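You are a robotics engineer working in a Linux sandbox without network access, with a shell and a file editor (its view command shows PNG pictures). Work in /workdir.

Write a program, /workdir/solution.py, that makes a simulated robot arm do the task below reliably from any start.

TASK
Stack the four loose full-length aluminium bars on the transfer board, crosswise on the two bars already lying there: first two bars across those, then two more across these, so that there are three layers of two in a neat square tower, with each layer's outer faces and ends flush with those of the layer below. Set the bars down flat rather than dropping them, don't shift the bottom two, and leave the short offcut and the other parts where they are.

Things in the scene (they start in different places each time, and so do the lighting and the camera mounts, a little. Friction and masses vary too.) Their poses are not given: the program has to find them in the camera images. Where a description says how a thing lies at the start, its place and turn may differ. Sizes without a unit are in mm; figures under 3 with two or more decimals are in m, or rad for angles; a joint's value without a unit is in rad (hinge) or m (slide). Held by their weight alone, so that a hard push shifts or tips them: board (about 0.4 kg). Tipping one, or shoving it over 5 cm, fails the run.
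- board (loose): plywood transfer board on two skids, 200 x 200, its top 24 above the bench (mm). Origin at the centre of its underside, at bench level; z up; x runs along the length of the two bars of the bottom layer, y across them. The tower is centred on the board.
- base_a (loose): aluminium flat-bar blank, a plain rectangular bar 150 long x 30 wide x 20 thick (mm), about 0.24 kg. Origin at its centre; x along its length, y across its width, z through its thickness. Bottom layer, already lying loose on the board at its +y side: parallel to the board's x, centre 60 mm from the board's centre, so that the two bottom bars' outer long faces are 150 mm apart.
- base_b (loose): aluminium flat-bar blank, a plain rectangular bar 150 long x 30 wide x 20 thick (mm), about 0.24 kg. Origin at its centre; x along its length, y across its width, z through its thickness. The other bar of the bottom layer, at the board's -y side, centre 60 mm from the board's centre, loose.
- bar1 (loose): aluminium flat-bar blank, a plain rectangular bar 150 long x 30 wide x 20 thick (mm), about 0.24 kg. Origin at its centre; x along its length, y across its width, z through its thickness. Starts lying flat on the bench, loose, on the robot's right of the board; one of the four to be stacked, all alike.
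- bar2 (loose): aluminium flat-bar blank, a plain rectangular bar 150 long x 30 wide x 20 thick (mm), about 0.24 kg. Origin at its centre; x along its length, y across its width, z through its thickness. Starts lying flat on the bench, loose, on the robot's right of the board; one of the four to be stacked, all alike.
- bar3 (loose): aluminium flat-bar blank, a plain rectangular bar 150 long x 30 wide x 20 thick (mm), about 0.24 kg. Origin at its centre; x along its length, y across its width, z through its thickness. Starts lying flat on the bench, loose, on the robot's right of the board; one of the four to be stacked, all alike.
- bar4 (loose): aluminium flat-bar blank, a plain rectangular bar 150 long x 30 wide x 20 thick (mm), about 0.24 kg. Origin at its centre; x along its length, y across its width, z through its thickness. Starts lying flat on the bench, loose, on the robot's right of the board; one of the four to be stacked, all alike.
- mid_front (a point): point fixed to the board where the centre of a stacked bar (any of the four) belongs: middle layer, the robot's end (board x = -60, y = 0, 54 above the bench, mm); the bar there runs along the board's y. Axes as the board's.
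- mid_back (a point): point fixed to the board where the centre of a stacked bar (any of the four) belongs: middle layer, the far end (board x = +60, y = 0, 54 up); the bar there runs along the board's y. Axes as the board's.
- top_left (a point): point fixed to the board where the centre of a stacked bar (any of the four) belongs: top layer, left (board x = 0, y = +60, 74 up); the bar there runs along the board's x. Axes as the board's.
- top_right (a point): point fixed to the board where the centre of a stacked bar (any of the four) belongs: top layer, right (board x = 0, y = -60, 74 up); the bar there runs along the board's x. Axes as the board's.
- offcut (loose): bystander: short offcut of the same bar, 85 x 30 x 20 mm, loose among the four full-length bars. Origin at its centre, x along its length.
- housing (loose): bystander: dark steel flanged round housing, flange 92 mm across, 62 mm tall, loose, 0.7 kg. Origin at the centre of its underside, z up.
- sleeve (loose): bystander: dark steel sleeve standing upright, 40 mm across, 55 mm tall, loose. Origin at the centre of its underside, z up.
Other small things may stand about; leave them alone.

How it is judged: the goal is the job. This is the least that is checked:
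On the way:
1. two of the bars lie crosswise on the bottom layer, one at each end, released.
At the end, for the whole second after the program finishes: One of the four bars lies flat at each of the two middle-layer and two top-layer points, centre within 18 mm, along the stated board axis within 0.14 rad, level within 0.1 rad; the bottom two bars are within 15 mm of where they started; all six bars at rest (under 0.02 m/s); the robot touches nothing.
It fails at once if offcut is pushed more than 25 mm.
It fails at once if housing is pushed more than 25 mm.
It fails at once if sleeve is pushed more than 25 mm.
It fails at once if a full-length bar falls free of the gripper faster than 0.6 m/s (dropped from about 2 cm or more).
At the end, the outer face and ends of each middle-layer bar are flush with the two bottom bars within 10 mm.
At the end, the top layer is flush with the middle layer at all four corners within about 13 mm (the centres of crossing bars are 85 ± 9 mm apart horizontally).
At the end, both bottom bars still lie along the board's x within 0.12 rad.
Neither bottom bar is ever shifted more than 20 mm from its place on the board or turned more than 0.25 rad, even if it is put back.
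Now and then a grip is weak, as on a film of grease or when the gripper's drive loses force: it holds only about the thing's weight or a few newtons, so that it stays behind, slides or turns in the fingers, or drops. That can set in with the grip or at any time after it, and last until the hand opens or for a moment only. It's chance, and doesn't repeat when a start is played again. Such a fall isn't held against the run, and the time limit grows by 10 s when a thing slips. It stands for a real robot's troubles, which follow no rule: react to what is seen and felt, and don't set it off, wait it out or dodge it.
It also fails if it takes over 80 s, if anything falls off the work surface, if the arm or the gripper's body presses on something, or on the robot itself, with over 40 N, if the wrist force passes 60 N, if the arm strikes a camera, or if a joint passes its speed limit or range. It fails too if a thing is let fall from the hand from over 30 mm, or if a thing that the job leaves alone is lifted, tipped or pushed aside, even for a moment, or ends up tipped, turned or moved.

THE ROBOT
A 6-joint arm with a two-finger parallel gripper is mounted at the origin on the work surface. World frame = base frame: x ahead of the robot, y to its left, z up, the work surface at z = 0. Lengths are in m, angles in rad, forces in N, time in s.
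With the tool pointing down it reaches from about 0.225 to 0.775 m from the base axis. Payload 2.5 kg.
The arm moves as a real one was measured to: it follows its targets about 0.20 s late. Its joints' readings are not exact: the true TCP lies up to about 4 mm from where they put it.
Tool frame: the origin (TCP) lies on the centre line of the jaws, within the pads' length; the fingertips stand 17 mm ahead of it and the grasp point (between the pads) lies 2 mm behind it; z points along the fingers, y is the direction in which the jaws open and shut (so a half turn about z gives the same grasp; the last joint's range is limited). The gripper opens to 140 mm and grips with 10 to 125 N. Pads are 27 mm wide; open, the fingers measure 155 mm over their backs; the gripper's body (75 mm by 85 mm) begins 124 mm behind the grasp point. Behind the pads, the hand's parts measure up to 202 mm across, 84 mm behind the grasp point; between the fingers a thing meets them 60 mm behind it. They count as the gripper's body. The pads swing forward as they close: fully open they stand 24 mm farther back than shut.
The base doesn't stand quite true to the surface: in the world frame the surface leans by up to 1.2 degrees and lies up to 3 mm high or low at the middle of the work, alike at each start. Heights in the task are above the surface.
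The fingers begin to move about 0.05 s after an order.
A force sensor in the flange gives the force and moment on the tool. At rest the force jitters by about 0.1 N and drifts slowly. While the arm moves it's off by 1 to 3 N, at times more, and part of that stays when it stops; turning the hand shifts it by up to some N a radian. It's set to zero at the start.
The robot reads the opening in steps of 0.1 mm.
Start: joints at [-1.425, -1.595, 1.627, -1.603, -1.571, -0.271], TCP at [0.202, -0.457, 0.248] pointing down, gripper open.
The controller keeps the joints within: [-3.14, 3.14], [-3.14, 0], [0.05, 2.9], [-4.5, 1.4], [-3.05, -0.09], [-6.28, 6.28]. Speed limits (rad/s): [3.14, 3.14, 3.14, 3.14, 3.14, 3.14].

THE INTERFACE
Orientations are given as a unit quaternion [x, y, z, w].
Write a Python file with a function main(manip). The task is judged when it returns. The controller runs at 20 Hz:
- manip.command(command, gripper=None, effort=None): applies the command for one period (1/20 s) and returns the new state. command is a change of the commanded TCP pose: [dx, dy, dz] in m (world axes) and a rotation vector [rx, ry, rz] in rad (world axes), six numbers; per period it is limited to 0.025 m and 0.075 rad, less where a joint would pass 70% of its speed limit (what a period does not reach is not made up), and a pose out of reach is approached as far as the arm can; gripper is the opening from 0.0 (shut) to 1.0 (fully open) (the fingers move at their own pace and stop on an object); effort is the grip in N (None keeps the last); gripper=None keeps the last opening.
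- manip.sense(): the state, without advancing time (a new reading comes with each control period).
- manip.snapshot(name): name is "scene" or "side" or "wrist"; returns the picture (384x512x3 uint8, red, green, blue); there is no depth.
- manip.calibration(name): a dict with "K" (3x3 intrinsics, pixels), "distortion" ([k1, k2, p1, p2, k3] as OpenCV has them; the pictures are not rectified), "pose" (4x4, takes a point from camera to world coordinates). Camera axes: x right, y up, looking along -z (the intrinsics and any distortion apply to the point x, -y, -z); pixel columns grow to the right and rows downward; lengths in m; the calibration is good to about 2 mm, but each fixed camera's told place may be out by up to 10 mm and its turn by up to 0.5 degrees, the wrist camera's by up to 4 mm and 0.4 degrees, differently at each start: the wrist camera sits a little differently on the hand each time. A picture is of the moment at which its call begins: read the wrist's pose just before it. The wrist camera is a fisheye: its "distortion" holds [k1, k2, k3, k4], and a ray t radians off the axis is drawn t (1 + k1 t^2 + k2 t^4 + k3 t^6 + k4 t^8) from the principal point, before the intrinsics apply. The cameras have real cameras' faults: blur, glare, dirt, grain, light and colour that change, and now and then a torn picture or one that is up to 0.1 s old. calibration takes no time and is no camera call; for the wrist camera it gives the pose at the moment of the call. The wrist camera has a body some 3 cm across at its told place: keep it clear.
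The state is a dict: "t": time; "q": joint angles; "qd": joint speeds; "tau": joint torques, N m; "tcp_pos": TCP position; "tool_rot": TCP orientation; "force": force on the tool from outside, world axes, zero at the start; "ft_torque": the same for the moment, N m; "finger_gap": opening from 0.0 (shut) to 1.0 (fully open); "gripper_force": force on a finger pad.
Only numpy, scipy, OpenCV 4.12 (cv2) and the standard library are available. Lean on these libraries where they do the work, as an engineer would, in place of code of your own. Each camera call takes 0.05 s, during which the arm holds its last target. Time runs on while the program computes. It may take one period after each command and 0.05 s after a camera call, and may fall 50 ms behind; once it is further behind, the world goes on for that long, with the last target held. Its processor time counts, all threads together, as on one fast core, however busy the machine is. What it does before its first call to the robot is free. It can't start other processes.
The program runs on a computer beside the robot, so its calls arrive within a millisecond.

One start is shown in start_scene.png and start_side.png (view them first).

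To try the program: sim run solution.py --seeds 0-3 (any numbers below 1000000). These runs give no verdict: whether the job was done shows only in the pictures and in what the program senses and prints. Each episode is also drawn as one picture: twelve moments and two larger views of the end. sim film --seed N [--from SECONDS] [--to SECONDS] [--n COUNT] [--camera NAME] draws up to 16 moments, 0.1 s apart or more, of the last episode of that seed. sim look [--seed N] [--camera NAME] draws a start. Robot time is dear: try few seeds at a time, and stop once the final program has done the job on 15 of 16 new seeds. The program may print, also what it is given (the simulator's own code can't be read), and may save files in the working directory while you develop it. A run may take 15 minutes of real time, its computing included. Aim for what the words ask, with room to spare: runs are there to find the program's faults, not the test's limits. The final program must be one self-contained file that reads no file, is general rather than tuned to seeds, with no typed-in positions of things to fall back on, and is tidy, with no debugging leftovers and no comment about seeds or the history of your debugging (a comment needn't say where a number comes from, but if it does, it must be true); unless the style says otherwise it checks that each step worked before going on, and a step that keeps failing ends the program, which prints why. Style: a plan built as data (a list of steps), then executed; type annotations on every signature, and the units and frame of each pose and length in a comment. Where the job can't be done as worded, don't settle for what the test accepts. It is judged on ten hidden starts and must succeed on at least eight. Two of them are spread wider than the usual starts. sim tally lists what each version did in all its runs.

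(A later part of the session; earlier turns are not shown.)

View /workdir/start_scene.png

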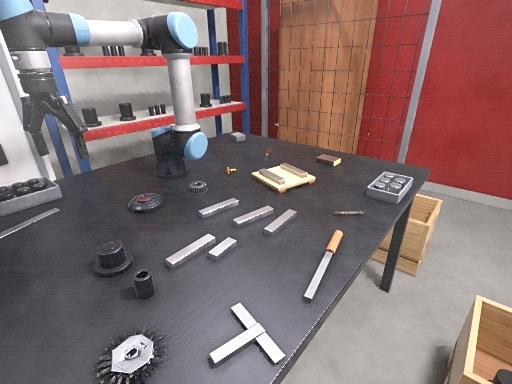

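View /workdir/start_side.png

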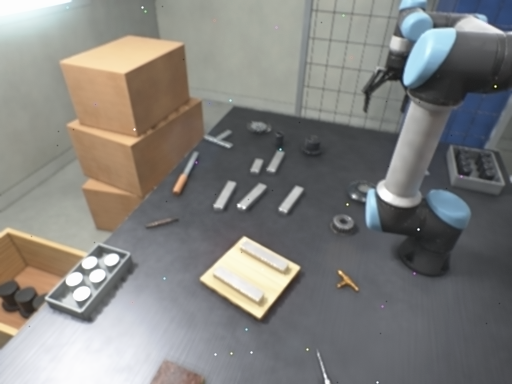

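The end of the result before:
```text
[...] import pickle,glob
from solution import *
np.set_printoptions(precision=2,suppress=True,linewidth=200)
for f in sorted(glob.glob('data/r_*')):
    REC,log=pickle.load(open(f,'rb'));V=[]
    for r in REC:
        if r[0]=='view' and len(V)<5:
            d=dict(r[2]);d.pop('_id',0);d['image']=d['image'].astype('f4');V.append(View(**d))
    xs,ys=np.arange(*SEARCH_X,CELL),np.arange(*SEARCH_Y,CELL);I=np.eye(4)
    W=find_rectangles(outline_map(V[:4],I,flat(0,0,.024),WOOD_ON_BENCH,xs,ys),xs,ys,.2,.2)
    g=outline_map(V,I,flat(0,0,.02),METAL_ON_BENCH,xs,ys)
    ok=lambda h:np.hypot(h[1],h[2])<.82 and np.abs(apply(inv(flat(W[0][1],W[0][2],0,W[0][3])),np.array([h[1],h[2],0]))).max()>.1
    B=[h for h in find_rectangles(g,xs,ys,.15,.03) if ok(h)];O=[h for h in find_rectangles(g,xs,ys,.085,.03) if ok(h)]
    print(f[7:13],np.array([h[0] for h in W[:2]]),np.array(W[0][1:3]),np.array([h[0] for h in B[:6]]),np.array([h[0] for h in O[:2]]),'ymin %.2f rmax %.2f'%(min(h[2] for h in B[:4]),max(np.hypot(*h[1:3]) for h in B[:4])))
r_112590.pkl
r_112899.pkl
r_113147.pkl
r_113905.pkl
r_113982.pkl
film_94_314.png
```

```bash
cd /workdir; cat -n solution.py | sed -n 284,350p; cat -n solution.py | sed -n 620,860p
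```

```bash
cd /workdir; cat -n solution.py | sed -n 860,1140p; ls data | wc -l
```

View /workdir/pics/film_94_314.png

```text
   284	    """
   285	    def unpack(params: Array) -> tuple[Array, Array, list[Array]]:
   286	        bench = (pose((*WORK_MIDDLE, params[6]), (*params[7:9], 0))
   287	                 @ inv(flat(*WORK_MIDDLE, 0)))
   288	        return (pose(params[:3], params[3:6]), bench,
   289	                [bench @ guess @ flat(x, y, 0, yaw)
   290	                 for (_, guess), (x, y, yaw) in zip(bodies, params[11:].reshape(-1, 3))])
   291	
   292	    def errors(params: Array) -> Array:
   293	        mount, _, poses = unpack(params)
   294	        return np.concatenate([e.residuals(poses[k], mount) - BLOOM
   295	                               - params[9 if bodies[k][0] is BOARD else 10]
   296	                               for k, e in edges if len(e.points)])
   297	
   298	    # Mount (m, rad), bench height (m) and lean (rad), bloom (px), then each body (m, m, rad).
   299	    sigmas = np.array([0.0025] * 3 + [0.004] * 3 + [0.003, 0.015, 0.015] + [BLOOM] * 2
   300	                      + [0.02, 0.02, 0.1] * len(bodies))
   301	    params = np.zeros(len(sigmas))
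   302	    for reach in (0.009, 0.004):
   303	        mount, _, poses = unpack(params)
   304	        edges = [(k, find_edges(view, face, poses[k], mount, reach))
   305	                 for view in views for k, (face, _) in enumerate(bodies)]
   306	        params = solve(errors, params, sigmas)
   307	    return unpack(params)
   308	
   309	
   310	def outline_map(views: Sequence[View], mount: Array, plane: Array, colour: Array,
   311	                xs: Array, ys: Array) -> Array:
   312	    """Brightness gradient on a grid (xs, ys in m) in a plane (pose, world), over all views.
   313	
   314	    Gradients are squashed to at most unit length, so that faint edges count too.
   315	    """
   316	    grid = np.stack([*np.meshgrid(xs, ys), np.zeros((len(ys), len(xs)))], axis=-1)
   317	    points = apply(plane, grid.reshape(-1, 3))
   318	    total = np.zeros((len(ys), len(xs), 2), np.float32)
   319	    weights = np.full((len(ys), len(xs), 1), 0.02, np.float32)
   320	    for view in views:
   321	        pixels = view.project(points, mount).reshape(len(ys), len(xs), 2)
   322	        top = cv2.GaussianBlur(sample(view.image @ colour, pixels), (0, 0), 0.8)
   323	        slope = np.dstack([cv2.Sobel(top, -1, *order, scale=1 / 8) for order in ((1, 0), (0, 1))])
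   324	        rays = points - view.eye(mount)[:3, 3]
   325	        steep = (rays[:, 2] ** 2 / np.sum(rays ** 2, axis=1)).reshape(top.shape) ** 2
   326	        weight = (cv2.erode(sample(view.free, pixels), np.ones((5, 5))) * steep)[..., None]
   327	        total += weight * slope / (np.linalg.norm(slope, axis=2, keepdims=True) + 3.0)
   328	        weights += weight
   329	    return total / weights
   330	
   331	
   332	def find_rectangles(slope: Array, xs: Array, ys: Array, length: float, width: float,
   333	                    ) -> list[tuple[float, float, float, float]]:
   334	    """Bright rectangles of a size (m) in an outline map: (score, x, y, yaw), best first."""
   335	    rows, cols = slope.shape[:2]
   336	    half_l, half_w = length / 2 / CELL, width / 2 / CELL
   337	    # Each piece of the outline: centre (cells), axis of its normal, sign of the gradient.
   338	    pieces = [((k * half_l * 2 / 3, s * half_w), 1, -s) for k in (-1, 0, 1) for s in (-1, 1)]
   339	    pieces += [((s * half_l, 0), 0, -s) for s in (-1, 1)]
   340	    hits = []
   341	    size = int(np.hypot(rows, cols))
   342	    for yaw in np.arange(0, np.pi / 2 if length == width else np.pi, np.radians(4)):
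   343	        cos, sin = np.cos(yaw), np.sin(yaw)
   344	        turn = np.array([[cos, -sin], [sin, cos]])
   345	        to_map = np.c_[turn, (np.array([cols, rows]) - turn @ (size, size)) / 2]
   346	        turned = cv2.warpAffine(cv2.transform(slope, turn.T), to_map, (size, size),
   347	                                flags=cv2.INTER_LINEAR | cv2.WARP_INVERSE_MAP)
   348	        across = (cv2.blur(turned[..., 0], (1, int(half_w * 1.5) | 1)),
   349	                  cv2.blur(turned[..., 1], (int(half_l * 0.6) | 1, 1)))
   350	        margin = int(half_l) + 2
   620	    return nearest
   621	
   622	
   623	@dataclass
   624	class Job:
   625	    """What is known of the scene, and the steps that change it. Poses are in the world."""
   626	    robot: Robot
   627	    views: list[View] = field(default_factory=list)          # of the survey
   628	    mount: Array = field(default_factory=pose)               # camera frame
   629	    bench: Array = field(default_factory=pose)               # world
   630	    board: Array = field(default_factory=pose)               # world
   631	    tower: dict[str, Array] = field(default_factory=dict)    # bars by slot name, board frame
   632	    loose: list[Array] = field(default_factory=list)         # bars still waiting, world
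   633	    vacant: list[Array] = field(default_factory=list)        # where taken bars lay, world
   634	    offcut: list[Array] = field(default_factory=list)        # world; empty if it was not seen
   635	    bar: Array | None = None                                 # the bar in work, world
   636	    size: Array = field(default_factory=lambda: BAR)         # that bar as it lies: BAR or ON_EDGE
   637	    held: Array | None = None                                # that bar, tool frame, if gripped
   638	    play: float = 0.0                                        # m; doubt about its height there
   639	    lost: int = 0                                            # times in a row that it was missed
   640	
   641	    # ---- geometry of the scene; bare lengths here and below are in m, bare angles in rad
   642	
   643	    def over(self, x: float, y: float, height: float, yaw: float) -> Array:
   644	        """Tool pose pointing down at x, y, height (bench frame, m), drawn within reach."""
   645	        radius = np.hypot(x, y)
   646	        scale = np.clip(radius, *REACH) / radius
   647	        return self.bench @ flat(x * scale, y * scale, height, yaw) @ DOWN
   648	
   649	    def height(self, body: Array) -> float:
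   650	        """Height (m) of a pose above the bench."""
   651	        return float((inv(self.bench) @ body)[2, 3])
   652	
   653	    def tower_bars(self) -> list[Array]:
   654	        """World poses of the bars that are in their slots."""
   655	        return [self.board @ bar for bar in self.tower.values()]
   656	
   657	    def things(self) -> list[Box]:
   658	        """All that is known to lie on the bench, but for the bar in work."""
   659	        bars = self.loose + self.tower_bars()
   660	        board = (self.board @ flat(0, 0, BOARD_TOP / 2),
   661	                 np.array([BOARD_SIDE, BOARD_SIDE, BOARD_TOP]))
   662	        return [(bar, BAR) for bar in bars] + [(box, OFFCUT) for box in self.offcut] + [board]
   663	
   664	    def solids(self) -> list[Box]:
   665	        """The things and the bench itself."""
   666	        return self.things() + [(self.bench @ flat(0, 0, -2), np.full(3, 4.0))]
   667	
   668	    def slot_pose(self, slot: Slot) -> Array:
   669	        """Where a slot's bar belongs, given how the two bottom bars lie."""
   670	        bottom = [self.tower[base.name] for base in BOTTOM]
   671	        shift = np.mean([bar[:2, 3] for bar in bottom], axis=0)
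   672	        turn = np.mean([yaw_of(bar) for bar in bottom])
   673	        return self.board @ flat(*shift, 0, turn) @ slot.place
   674	
   675	    def room(self, tool: Array, opening: float) -> float:
   676	        """The distance (m) from the fingers, at a tool pose and an opening (m), to all else."""
   677	        points = finger_points(tool, opening)
   678	        # A bar's own height is measured better than the bench's, so the bench gets some grace.
   679	        above_bench = apply(inv(self.bench), points)[:, 2] + 0.002
   680	        return float(np.minimum(distances(points, self.things()), above_bench).min())
   681	
   682	    def grip_on(self, bar: Array) -> tuple[Array, float] | None:
   683	        """A tool pose (bar frame) and opening (m) that fit the bar in work at this pose, if any."""
   684	        bites = (BITE, SHALLOW_BITE) if self.size is BAR else (SHALLOW_BITE,)
   685	        for along, bite, slack in product((0, 0.012, -0.012, 0.024, -0.024, 0.036, -0.036),
   686	                                          bites, (OPENING - BAR[1], 0.006)):
   687	            grip = flat(along, 0, self.size[2] / 2 - bite + FINGERTIP) @ DOWN
   688	            if self.room(bar @ grip, self.size[1] + slack) > FINGER_ROOM:
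   689	                return grip, self.size[1] + slack
   690	        return None
   691	
   692	    def route(self, place: Array) -> tuple[Array, Array, Array]:
   693	        """How to carry the held bar to just above place, low and off things it could fall on.
   694	
   695	        Returns the tool's poses after the lift and at the end, and the path's bow (world, m).
   696	        """
   697	        here = self.robot.target
   698	        underside = apply(inv(self.bench), skin(here @ self.held, self.size))[:, 2].min()
   699	        tower = [(bar, BAR) for bar in self.tower_bars()]
   700	        tall = (0, 0, 1)     # m; makes a box a column, so that only its plan view counts
   701	        shunned = (([(box, OFFCUT + tall) for box in self.offcut], 3.0),
   702	                   ([(box, BAR + tall) for box in self.loose], 1.0))
   703	        outline = skin(self.held, self.size)[::2]
   704	        routes = []
   705	        for rise in CLEARANCE + np.arange(4) * BAR[2]:
   706	            goal = flat(0, 0, rise) @ place @ inv(self.held)
   707	            level = max(OVER_BYSTANDERS, self.height(place) + rise - BAR[2] / 2)
   708	            start = flat(0, 0, max(level - underside, CLEARANCE)) @ here
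   709	            line = goal[:3, 3] - start[:3, 3]
   710	            straight = [between(start, goal, u, np.zeros(3)) for u in np.linspace(0, 1, 15)]
   711	            for width in np.linspace(-0.4, 0.4, 9):
   712	                bow = np.cross(line, (0, 0, 1)) * width * min(1.0, 0.3 / np.linalg.norm(line))
   713	                path = [pose(4 * u * (1 - u) * bow) @ tool
   714	                        for u, tool in zip(np.linspace(0, 1, 15), straight)]
   715	                points = np.vstack([apply(tool, outline) for tool in path])
   716	                radii = [np.hypot(*tool[:2, 3]) for tool in path[2:-2]]
   717	                strays = min(radii) < REACH[0] or max(radii) > REACH[1]
   718	                grazes = distances(points, tower).min() < 0.75 * CLEARANCE
   719	                risk = sum(weight * np.maximum(0.025 - distances(points, boxes), 0).mean()
   720	                           for boxes, weight in shunned)
   721	                routes.append((100 * grazes + 10 * strays + 100 * risk + 3 * rise
   722	                               + np.linalg.norm(bow), start, goal, bow))
   723	            if min(route[0] for route in routes) < 10:
   724	                break
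   725	        return min(routes, key=lambda route: route[0])[1:]
   726	
   727	    def toppling_place(self) -> tuple[Array, Array]:
   728	        """Where to stand the held bar, leaning off its edge, and where it will then lie flat."""
   729	        for turn, across, along, origin, side in product(
   730	                (0, 0.5, -0.5, 1.0, -1.0), (0, 0.025, -0.025), (0, 0.03, -0.03),
   731	                self.vacant, (-1, 1)):
   732	            spot = self.robot.end_on(origin @ flat(along, across, 0, turn))
   733	            hinge = spot @ flat(0, -side * BAR[1] / 2, -BAR[2] / 2)
   734	            place = (hinge @ pose(rotvec=(-side * LEAN, 0, 0))
   735	                     @ flat(0, -side * ON_EDGE[1] / 2, ON_EDGE[2] / 2))
   736	            tool = place @ inv(self.held)
   737	            wrist = np.hypot(*apply(tool, np.array([0, 0, -WRIST]))[:2])
   738	            if (WRIST_REACH[0] < wrist < WRIST_REACH[1]
   739	                    and distances(skin(spot, BAR + (0, 0.03, 0)), self.things()).min() > 0.01
   740	                    and distances(finger_points(tool, BAR[1]), self.things()).min() > 0.01):
   741	                return place, spot
   742	        raise StepFailed("there is no room to lay the bar flat")
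   743	
   744	    # ---- measuring
   745	
   746	    def fit_bar(self, views: Sequence[View], guess: Array, size: Array, sigmas: Sequence[float],
   747	                reaches: Sequence[float] = (0.008, 0.003)) -> Fit:
   748	        """fit_body for a bar of a size (m), in the colours that suit where it is."""
   749	        colour = METAL_ON_WOOD if apart(guess, self.board) < 0.14 else METAL_ON_BENCH
   750	        return fit_body(views, bar_face(size, colour), guess, self.mount, sigmas, reaches)
   751	
   752	    def find_board(self, xs: Array, ys: Array) -> Array:
   753	        """The board's rough pose (bench frame), but for quarter turns, on a grid xs, ys (m)."""
   754	        slope = outline_map(self.views, self.mount, flat(0, 0, BOARD_TOP), BOARD.colour, xs, ys)
   755	        hits = find_rectangles(slope, xs, ys, BOARD_SIDE, BOARD_SIDE)
   756	        if not hits:
   757	            raise StepFailed("the board is not to be seen")
   758	        _, x, y, yaw = hits[0]
   759	        return flat(x, y, 0, (yaw + np.pi / 4) % (np.pi / 2) - np.pi / 4)
   760	
   761	    def measure_board(self, views: Sequence[View], cover: Sequence[Array]) -> None:
   762	        """Update the board's place on the bench, if enough of its rim shows past the bars."""
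   763	        cover = [*cover, *self.tower_bars()[len(BOTTOM):]]
   764	        fit = fit_body([view.without(cover, self.mount) for view in views], BOARD, self.board,
   765	                       self.mount, SETTLED, (0.006, 0.003))
   766	        if fit.sure(0.45):
   767	            self.board = self.board @ levelled(inv(self.board) @ fit.body)
   768	
   769	    def measure_tower(self, views: Sequence[View]) -> None:
   770	        """Update the places of the bars on the board, where they show, from the top down."""
   771	        for name in reversed(self.tower):
   772	            bar = self.board @ self.tower[name]
   773	            higher = [other for other in self.tower_bars()
   774	                      if self.height(other) > self.height(bar) + BAR[2] / 2]
   775	            fit = self.fit_bar([view.without(higher, self.mount) for view in views], bar, BAR,
   776	                               LYING, (0.010, 0.004))
   777	            # One end alone is too easily mistaken for the board's rim to prove a real shift.
   778	            if fit.sure() and (fit.support[:2].min() > 0.5 or apart(fit.body, bar) < 0.004):
   779	                self.tower[name] = self.tower[name] @ levelled(inv(bar) @ fit.body)
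   780	
   781	    def measure_held(self, view: View, lifted: bool) -> None:
   782	        """Update the bar's pose in the hand; once lifted, it may have slid or turned there."""
   783	        guess = view.tool @ self.held
   784	        fit = self.fit_bar([view], guess, self.size, GRIPPED, (0.005, 0.003))
   785	        if lifted and not (fit.sure() and fit.support[:2].min() > 0.5):
   786	            slipped = self.fit_bar([view], guess, self.size, SLIPPED, (0.014, 0.007, 0.003))
   787	            # A bar cannot climb in the fingers: such a fit has taken the hand for its end.
   788	            climbed = slipped.body[2, 3] - guess[2, 3] > 0.001
   789	            if slipped.sure() and not climbed and slipped.support.sum() > fit.support.sum() + 0.4:
   790	                fit, self.play = slipped, 0.004
   791	        if fit.sure(0.4):
   792	            self.held = inv(view.tool) @ fit.body
   793	        else:
   794	            self.play = 0.007
   795	
   796	    def candidates(self, views: Sequence[View], near_tower: bool) -> list[Array]:
   797	        """Level poses of bar-like faces round self.bar that are not known things, best first."""
   798	        layers = [(BOARD_TOP, METAL_ON_BENCH)]
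   799	        if near_tower:
   800	            highest = max(self.height(bar) for bar in self.tower_bars())
   801	            layers += [(0.04, METAL_ON_BENCH)]
   802	            layers += [(top, METAL_ON_WOOD) for top in np.arange(0.04, highest + 0.04, 0.016)]
   803	        span = 0.20 + 0.04 * self.lost
   804	        xs, ys = (np.arange(centre - span, centre + span, CELL) for centre in self.bar[:2, 3])
   805	        hits = []
   806	        for top, colour in layers:
   807	            slope = outline_map(views, self.mount, self.bench @ flat(0, 0, top), colour, xs, ys)
   808	            hits += [(score, self.bench @ flat(x, y, top, yaw))
   809	                     for score, x, y, yaw in find_rectangles(slope, xs, ys, BAR[0], 0.026)]
   810	        known = self.loose + self.tower_bars()
   811	        faces: list[Array] = []
   812	        for _, face in sorted(hits, key=lambda hit: -hit[0]):
   813	            buried = distances(face[None, :3, 3], self.things())[0] < 0.004
   814	            if not (buried or any(in_line(face, bar, 0.07, 0.045) for bar in known)
   815	                    or any(in_line(face, other, 0.012, 0.02) for other in faces)):
   816	                faces.append(face)
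   817	        return faces
   818	
   819	    def find_fallen(self, views: Sequence[View]) -> Box | None:
   820	        """The best-seen bar near self.bar that rests on something and is not one already known."""
   821	        near_tower = apart(self.bar, self.board) < 0.28
   822	        if near_tower:
   823	            self.measure_board(views, ())
   824	            self.measure_tower(views)
   825	
   826	        def refine(guess: Array, size: Array) -> tuple[Fit, Array]:
   827	            return self.fit_bar(views, guess, size, FALLEN, (0.014, 0.007, 0.003)), size
   828	
   829	        def quality(fit: Fit, size: Array) -> float:
   830	            rests = abs(distances(skin(fit.body, size), self.solids()).min()) < 0.005
   831	            whole = fit.weakest > 0.2 or fit.support[2:].min() > 0.5
   832	            if not (rests and whole and fit.sure()):
   833	                return 0.0
   834	            return (fit.overall + fit.support.mean() + fit.weakest) / 3
   835	
   836	        fits = [refine(face @ flat(0, 0, -size[2] / 2), size)
   837	                for face in self.candidates(views, near_tower)[:6] for size in (BAR, ON_EDGE)]
   838	        if not any(quality(*fit) > 0.7 for fit in fits):
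   839	            # An end may have snapped to another bar's edge: try again farther along the line.
   840	            lines = sorted(fits, key=lambda fit: -fit[0].support[2:].min())[:3]
   841	            fits += [refine(fit.body @ flat(along, 0, 0), size)
   842	                     for fit, size in lines for along in (-0.04, -0.025, 0.025, 0.04)]
   843	        fits = [fit for fit in fits if quality(*fit) > 0]
   844	        if not fits:
   845	            return None
   846	        fit, size = max(fits, key=lambda fit: quality(*fit))
   847	        return fit.body, size
   848	
   849	    # ---- moving
   850	
   851	    def rise(self) -> None:
   852	        """Bring the tool straight up to travelling height, if it is below that."""
   853	        lack = TRAVEL_HEIGHT - self.height(self.robot.target)
   854	        if lack > 0.001:
   855	            self.robot.glide(flat(0, 0, lack) @ self.robot.target)
   856	
   857	    def search(self) -> None:
   858	        """Find the bar, which is no longer where it was thought to be, and how it lies."""
   859	        yaw = yaw_of(self.robot.target)
   860	        around = flat(*self.bar[:2, 3], 0, yaw)
```

```text
   860	        around = flat(*self.bar[:2, 3], 0, yaw)
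   861	        views = []
   862	        height = SEARCH_HEIGHT if self.lost <= 1 else SURVEY_HEIGHT
   863	        for ahead, aside in SEARCH_SPOTS:
   864	            x, y, _ = apply(around, np.array([ahead, aside, 0]) * (1 + 0.2 * self.lost))
   865	            self.robot.move(self.over(x, y, height, yaw))
   866	            views.append(self.robot.look())
   867	        found = self.find_fallen(views)
   868	        if found is None:
   869	            self.lost += 1
   870	            raise StepFailed("the bar is not to be seen")
   871	        self.bar, self.size = found
   872	
   873	    def close_look(self) -> bool:
   874	        """Hover over the bar and measure it; tell whether it was there."""
   875	        self.bar = self.robot.end_on(self.bar)
   876	        standoff = max(0.07, TRAVEL_HEIGHT - self.height(self.bar)) / self.bar[2, 2]
   877	        self.robot.move(self.bar @ flat(0, 0, standoff) @ DOWN)
   878	        for _ in range(2):
   879	            fit = self.fit_bar([self.robot.look()], self.bar, self.size, LYING, (0.010, 0.003))
   880	            if fit.sure():
   881	                self.bar = fit.body
   882	                return True
   883	        return False
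   884	
   885	    def bring_over(self, place: Array) -> None:
   886	        """Lift the held bar and carry it to just above place."""
   887	        start, goal, bow = self.route(place)
   888	        self.robot.glide(start)
   889	        self.robot.move(goal, CARRY_SPEED, bow)
   890	
   891	    def put_down(self, place: Array, opening: float) -> None:
   892	        """Lower the held bar until it rests at place, and open the fingers (m)."""
   893	        self.bar = place
   894	        self.robot.step(self.robot.target, effort=SEAT_EFFORT)
   895	        hanging = self.robot.state["force"][2]
   896	        doubt = HEIGHT_DOUBT + self.play
   897	        seat = place @ inv(self.held)
   898	        try:
   899	            self.robot.advance(flat(0, 0, doubt) @ seat, 0.06)
   900	        except Blocked:
   901	            # Just above the seat, this is the support itself, met a little early.
   902	            if self.robot.tool()[2, 3] - seat[2, 3] > doubt + HEIGHT_DOUBT:
   903	                raise
   904	        if not self.robot.touch_down(2 * doubt, hanging):
   905	            raise StepFailed("the bar found no support")
   906	        # A small surprise in height is the support's; any more, the bar slid in the fingers.
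   907	        felt = self.robot.tool() @ self.held
   908	        surprise = felt[2, 3] - place[2, 3]
   909	        self.bar, self.held = flat(0, 0, np.clip(surprise, -0.001, 0.003) - surprise) @ felt, None
   910	        self.robot.fingers(opening)
   911	
   912	    # ---- steps
   913	
   914	    def survey(self) -> None:
   915	        """Find the board and the loose bars; calibrate the camera and the bench."""
   916	        for x, y, yaw in SECOND_SURVEY if self.views else SURVEY:
   917	            self.robot.move(self.over(x, y, SURVEY_HEIGHT, yaw))
   918	            self.views.append(self.robot.look())
   919	        xs, ys = np.arange(*SEARCH_X, CELL), np.arange(*SEARCH_Y, CELL)
   920	        board = self.find_board(xs, ys)
   921	        x, y, _ = apply(board, np.array([-0.05, 0, 0]))
   922	        self.robot.move(self.over(x, y, SEARCH_HEIGHT, yaw_of(board)))
   923	        self.views.append(self.robot.look())
   924	        board = self.find_board(*(np.arange(at - 0.25, at + 0.25, CELL) for at in board[:2, 3]))
   925	
   926	        slope = outline_map(self.views, self.mount, flat(0, 0, BAR[2]), METAL_ON_BENCH, xs, ys)
   927	
   928	        def lying(size: Array) -> list[Array]:
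   929	            return [flat(x, y, size[2] / 2, yaw)
   930	                    for score, x, y, yaw in find_rectangles(slope, xs, ys, *size[:2])
   931	                    if score > 0.45 and np.hypot(x, y) < REACH[1] + 0.05
   932	                    and np.abs(apply(inv(board), np.array([x, y, 0]))).max() > BOARD_SIDE / 2]
   933	        bars, offcut = lying(BAR)[:LOOSE_BARS], lying(OFFCUT)[:1]
   934	        if len(bars) < LOOSE_BARS:
   935	            raise StepFailed(f"only {len(bars)} loose bars are to be seen")
   936	        faces = [BOARD] + [bar_face(BAR, METAL_ON_BENCH)] * len(bars)
   937	        mount, bench, bodies = calibrate(self.views, list(zip(faces, [board, *bars])))
   938	        if not all(fit_body(self.views, face, body, mount, SETTLED, (0.003,)).sure(0.4)
   939	                   for face, body in zip(faces, bodies)):
   940	            raise StepFailed("what was found does not fit the pictures")
   941	        self.mount, self.bench, self.board, self.loose = mount, bench, bodies[0], bodies[1:]
   942	        self.offcut = [bench @ body for body in offcut]
   943	
   944	        # The board is square: only the bottom bars show which way its x runs.
   945	        def evidence(turned: Array) -> float:
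   946	            return sum(self.fit_bar(self.views[-3:], turned @ base.place, BAR, SETTLED).overall
   947	                       for base in BOTTOM)
   948	        self.board = max((self.board, facing(self.board @ flat(0, 0, 0, np.pi / 2), 0.0)),
   949	                         key=evidence)
   950	        self.tower = {base.name: base.place for base in BOTTOM}
   951	        self.measure_tower(self.views[-3:])
   952	
   953	    def locate(self) -> None:
   954	        """Take the waiting bar nearest the board, unless one is in work, and measure it."""
   955	        if self.bar is None:
   956	            self.loose.sort(key=lambda bar: apart(bar, self.board))
   957	            self.bar = self.loose.pop(0)
   958	            self.vacant.append(self.bar)
   959	        if self.lost or not self.close_look():
   960	            self.search()
   961	            if not self.close_look():
   962	                self.lost += 1
   963	                raise StepFailed("the bar does not look as it should from close up")
   964	        self.lost = 0
   965	
   966	    def make_room(self) -> None:
   967	        """If the bar lies too close to something to be gripped, push it clear lengthwise."""
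   968	        if self.grip_on(self.bar) is not None:
   969	            return
   970	        for length, sign in product(np.arange(0.02, 0.125, 0.01), (1, -1)):
   971	            travel = sign * length
   972	            # Shut fingers behind the bar's end, before and after the push; bar frame.
   973	            height = FINGERTIP + 0.005 - self.size[2] / 2
   974	            before = flat(-sign * (BAR[0] / 2 + 0.022), 0, height) @ DOWN
   975	            after = flat(travel + sign * 0.008, 0, 0) @ before
   976	            slid = self.bar @ flat(travel, 0, 0)
   977	            if (distances(skin(slid, self.size), self.solids()).min() > -0.003
   978	                    and min(self.room(self.bar @ tool, 0.0) for tool in (before, after)) > 0.002
   979	                    and self.grip_on(slid @ flat(-sign * 0.008, 0, 0)) is not None):
   980	                break
   981	        else:
   982	            raise StepFailed("the bar is hemmed in")
   983	        self.robot.step(self.robot.target, 0.0)
   984	        self.robot.move(self.bar @ flat(0, 0, TRAVEL_HEIGHT - self.height(self.bar)) @ before)
   985	        self.robot.glide(self.bar @ flat(0, 0, 0.03) @ before)
   986	        self.robot.advance(self.bar @ before, 0.06)
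   987	        self.robot.advance(self.bar @ after, 0.06)
   988	        self.robot.glide(self.bar @ flat(-sign * 0.006, 0, 0) @ after)
   989	        self.rise()
   990	        self.robot.step(self.robot.target, OPENING)
   991	        self.bar = slid
   992	        self.locate()
   993	
   994	    def lay_flat(self) -> None:
   995	        """If the bar has fallen on to its edge, tip it back on to its face."""
   996	        if self.size is BAR:
   997	            return
   998	        self.grasp()
   999	        place, spot = self.toppling_place()
  1000	        upright = self.bench @ flat(*(inv(self.bench) @ place)[:3, 3], yaw_of(place))
  1001	        self.bring_over(upright @ flat(0, 0, 2 * CLEARANCE))
  1002	        self.robot.move(flat(0, 0, CLEARANCE) @ place @ inv(self.held))
  1003	        self.play = 0.0
  1004	        self.put_down(place, ON_EDGE[1] + 0.008)
  1005	        self.robot.glide(self.robot.target @ flat(0, 0, -0.03), 0.08)
  1006	        self.rise()
  1007	        self.bar, self.size = spot, BAR
  1008	        self.robot.step(self.robot.target, OPENING)
  1009	        self.locate()
  1010	        if self.size is not BAR:
  1011	            raise StepFailed("the bar is still on its edge")
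  1012	
  1013	    def grasp(self) -> None:
  1014	        """Grip the bar, and make sure of it by the opening and by sight."""
  1015	        choice = self.grip_on(self.bar)
  1016	        if choice is None:
  1017	            raise StepFailed("there is no room for the fingers beside the bar")
  1018	        grip, opening = choice
  1019	        self.robot.step(self.robot.target, opening)
  1020	        self.robot.glide(self.bar @ flat(0, 0, 0.03) @ grip)
  1021	        self.robot.advance(self.bar @ grip, 0.08)
  1022	        self.robot.fingers(0.0, CARRY_EFFORT)
  1023	        if abs(self.robot.gap() - self.size[1]) > 0.006:
  1024	            self.lost += 1
  1025	            raise StepFailed(f"the fingers closed to {self.robot.gap() * 1000:.0f} mm")
  1026	        self.robot.least_gap = self.robot.gap() - 0.007
  1027	        self.held, self.play = inv(grip), 0.0
  1028	        self.measure_held(self.robot.look(), lifted=False)
  1029	
  1030	    def carry(self, slot: Slot) -> None:
  1031	        """Bring the bar over its slot."""
  1032	        self.bring_over(self.robot.end_on(self.slot_pose(slot), -np.pi / 4))
  1033	
  1034	    def set_down(self, slot: Slot) -> None:
  1035	        """Line the bar up with the tower, both seen in one picture, and put it there."""
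  1036	        view = self.robot.look()
  1037	        self.measure_held(view, lifted=True)
  1038	        bar = view.tool @ self.held
  1039	        self.measure_board([view], [bar])
  1040	        self.bar = place = facing(self.slot_pose(slot), yaw_of(bar))
  1041	        above = max(self.height(bar) - self.height(place), 2 * HEIGHT_DOUBT + self.play)
  1042	        self.robot.glide(flat(0, 0, above) @ place @ inv(self.held))
  1043	        self.put_down(place, OPENING)
  1044	
  1045	    def inspect(self, slot: Slot) -> None:
  1046	        """Withdraw the hand and make sure that the bar lies in its slot."""
  1047	        self.robot.move(self.bar @ flat(0, 0, STANDOFF) @ DOWN)
  1048	        view = self.robot.look()
  1049	        self.measure_board([view], [self.bar])
  1050	        fit = self.fit_bar([view], self.bar, BAR, LYING)
  1051	        if not fit.sure():
  1052	            fit = self.fit_bar([self.robot.look()], self.bar, BAR, LYING, (0.018, 0.008, 0.003))
  1053	        # Glare can hide one bar against another; then the place where it was felt to rest counts.
  1054	        if fit.sure():
  1055	            self.bar = fit.body
  1056	        miss = facing(inv(self.slot_pose(slot)) @ self.bar, 0.0)
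  1057	        # With one end unseen, an error in height shows as one in length.
  1058	        allowed = FLUSH if fit.whole() else (KNOCKED, *FLUSH[1:])
  1059	        if np.any(np.abs(miss[:3, 3]) > allowed) or np.linalg.norm(rotvec_of(miss)) > SQUARE:
  1060	            raise StepFailed(f"the bar is out of place: {describe(miss)}")
  1061	        print(f"{slot.name} {'seen' if fit.sure() else 'felt'} in place: {describe(miss)}")
  1062	        self.tower[slot.name] = inv(self.board) @ self.slot_pose(slot) @ levelled(miss)
  1063	        self.bar = None
  1064	
  1065	    def check_again(self, slot: Slot) -> None:
  1066	        """Look at a layer's first bar once more; take it up again if it has been knocked."""
  1067	        yaw = yaw_of(self.robot.target)
  1068	        place = facing(self.slot_pose(slot), yaw)
  1069	        self.robot.move(place @ flat(0, 0, STANDOFF) @ DOWN)
  1070	        view = self.robot.look()
  1071	        fits = [self.fit_bar([view], place, BAR, LYING)]
  1072	        if not fits[0].whole():
  1073	            fits += [self.fit_bar([view], place @ flat(along, 0, 0, turn), BAR, LYING,
  1074	                                  (0.016, 0.008, 0.003))
  1075	                     for along, turn in product((0, -0.02, 0.02), (0, -0.15, 0.15))]
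  1076	        # Part of an outline may be the board's or a lower bar's: only a whole one proves a knock.
  1077	        fit = next((fit for fit in fits if fit.whole()), fits[0])
  1078	        miss = facing(inv(self.slot_pose(slot)) @ fit.body, 0.0)
  1079	        moved = np.abs(miss[:2, 3]).max() > KNOCKED or abs(yaw_of(miss)) > 2 * SQUARE
  1080	        if moved and fit.whole():
  1081	            del self.tower[slot.name]
  1082	            self.bar = self.slot_pose(slot) @ levelled(miss)
  1083	            raise StepFailed(f"it has moved: {describe(miss)}")
  1084	        if moved or not fit.sure():
  1085	            print(f"{slot.name} shows too poorly to confirm that it is still in place.")
  1086	
  1087	    def recover(self) -> None:
  1088	        """After a failure, end with the hand empty, open and at travelling height."""
  1089	        if self.held is not None and self.robot.least_gap > 0:
  1090	            try:
  1091	                self.robot.step(self.robot.target, effort=CARRY_EFFORT)
  1092	                place = self.robot.end_on(self.vacant[-1] @ flat(0, 0, (self.size[2] - BAR[2]) / 2))
  1093	                self.bring_over(place @ flat(0, 0, CLEARANCE))
  1094	                self.play = 0.010
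  1095	                self.put_down(place, OPENING)
  1096	            except StepFailed as failure:
  1097	                print(f"laying the bar aside: {failure}")
  1098	        if self.held is not None:
  1099	            fallen, self.held = self.robot.tool() @ self.held, None
  1100	            if apart(fallen, self.bar) > 0.015:
  1101	                self.bar, self.lost = fallen, 1
  1102	        self.robot.fingers(OPENING)
  1103	        self.rise()
  1104	
  1105	
  1106	# -------------------------------------------------------------------- plan
  1107	
  1108	@dataclass(frozen=True)
  1109	class Step:
  1110	    """One line of the plan: an action that raises StepFailed unless it has worked."""
  1111	    name: str
  1112	    action: Callable[..., None]      # a method of Job
  1113	    arguments: tuple[Slot, ...]
  1114	    retry: int                       # index of the step to go back to on failure
  1115	    fills: str | None = None         # the slot it works on; it is skipped while that is filled
  1116	
  1117	
  1118	def build_plan() -> list[Step]:
  1119	    """The survey; then, layer by layer, seven steps for each bar and a last look at the first."""
  1120	    plan = [Step("survey the bench", Job.survey, (), 0)]
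  1121	    for layer in LAYERS:
  1122	        layer_start = len(plan)
  1123	        for slot in layer:
  1124	            start = len(plan)
  1125	            plan += [Step(f"{slot.name}: {name}", action, arguments, start, slot.name)
  1126	                     for name, action, arguments in (
  1127	                         ("locate a bar", Job.locate, ()),
  1128	                         ("make room round it", Job.make_room, ()),
  1129	                         ("lay it flat", Job.lay_flat, ()),
  1130	                         ("grasp it", Job.grasp, ()),
  1131	                         ("carry it", Job.carry, (slot,)),
  1132	                         ("set it down", Job.set_down, (slot,)),
  1133	                         ("inspect it", Job.inspect, (slot,)))]
  1134	        plan.append(Step(f"{layer[0].name}: check it again", Job.check_again, layer[:1],
  1135	                         layer_start))
  1136	    return plan
  1137	
  1138	
  1139	def main(manip: Any) -> None:
  1140	    """Run the plan, going back after a failure, until it ends or one step keeps failing."""
33
```

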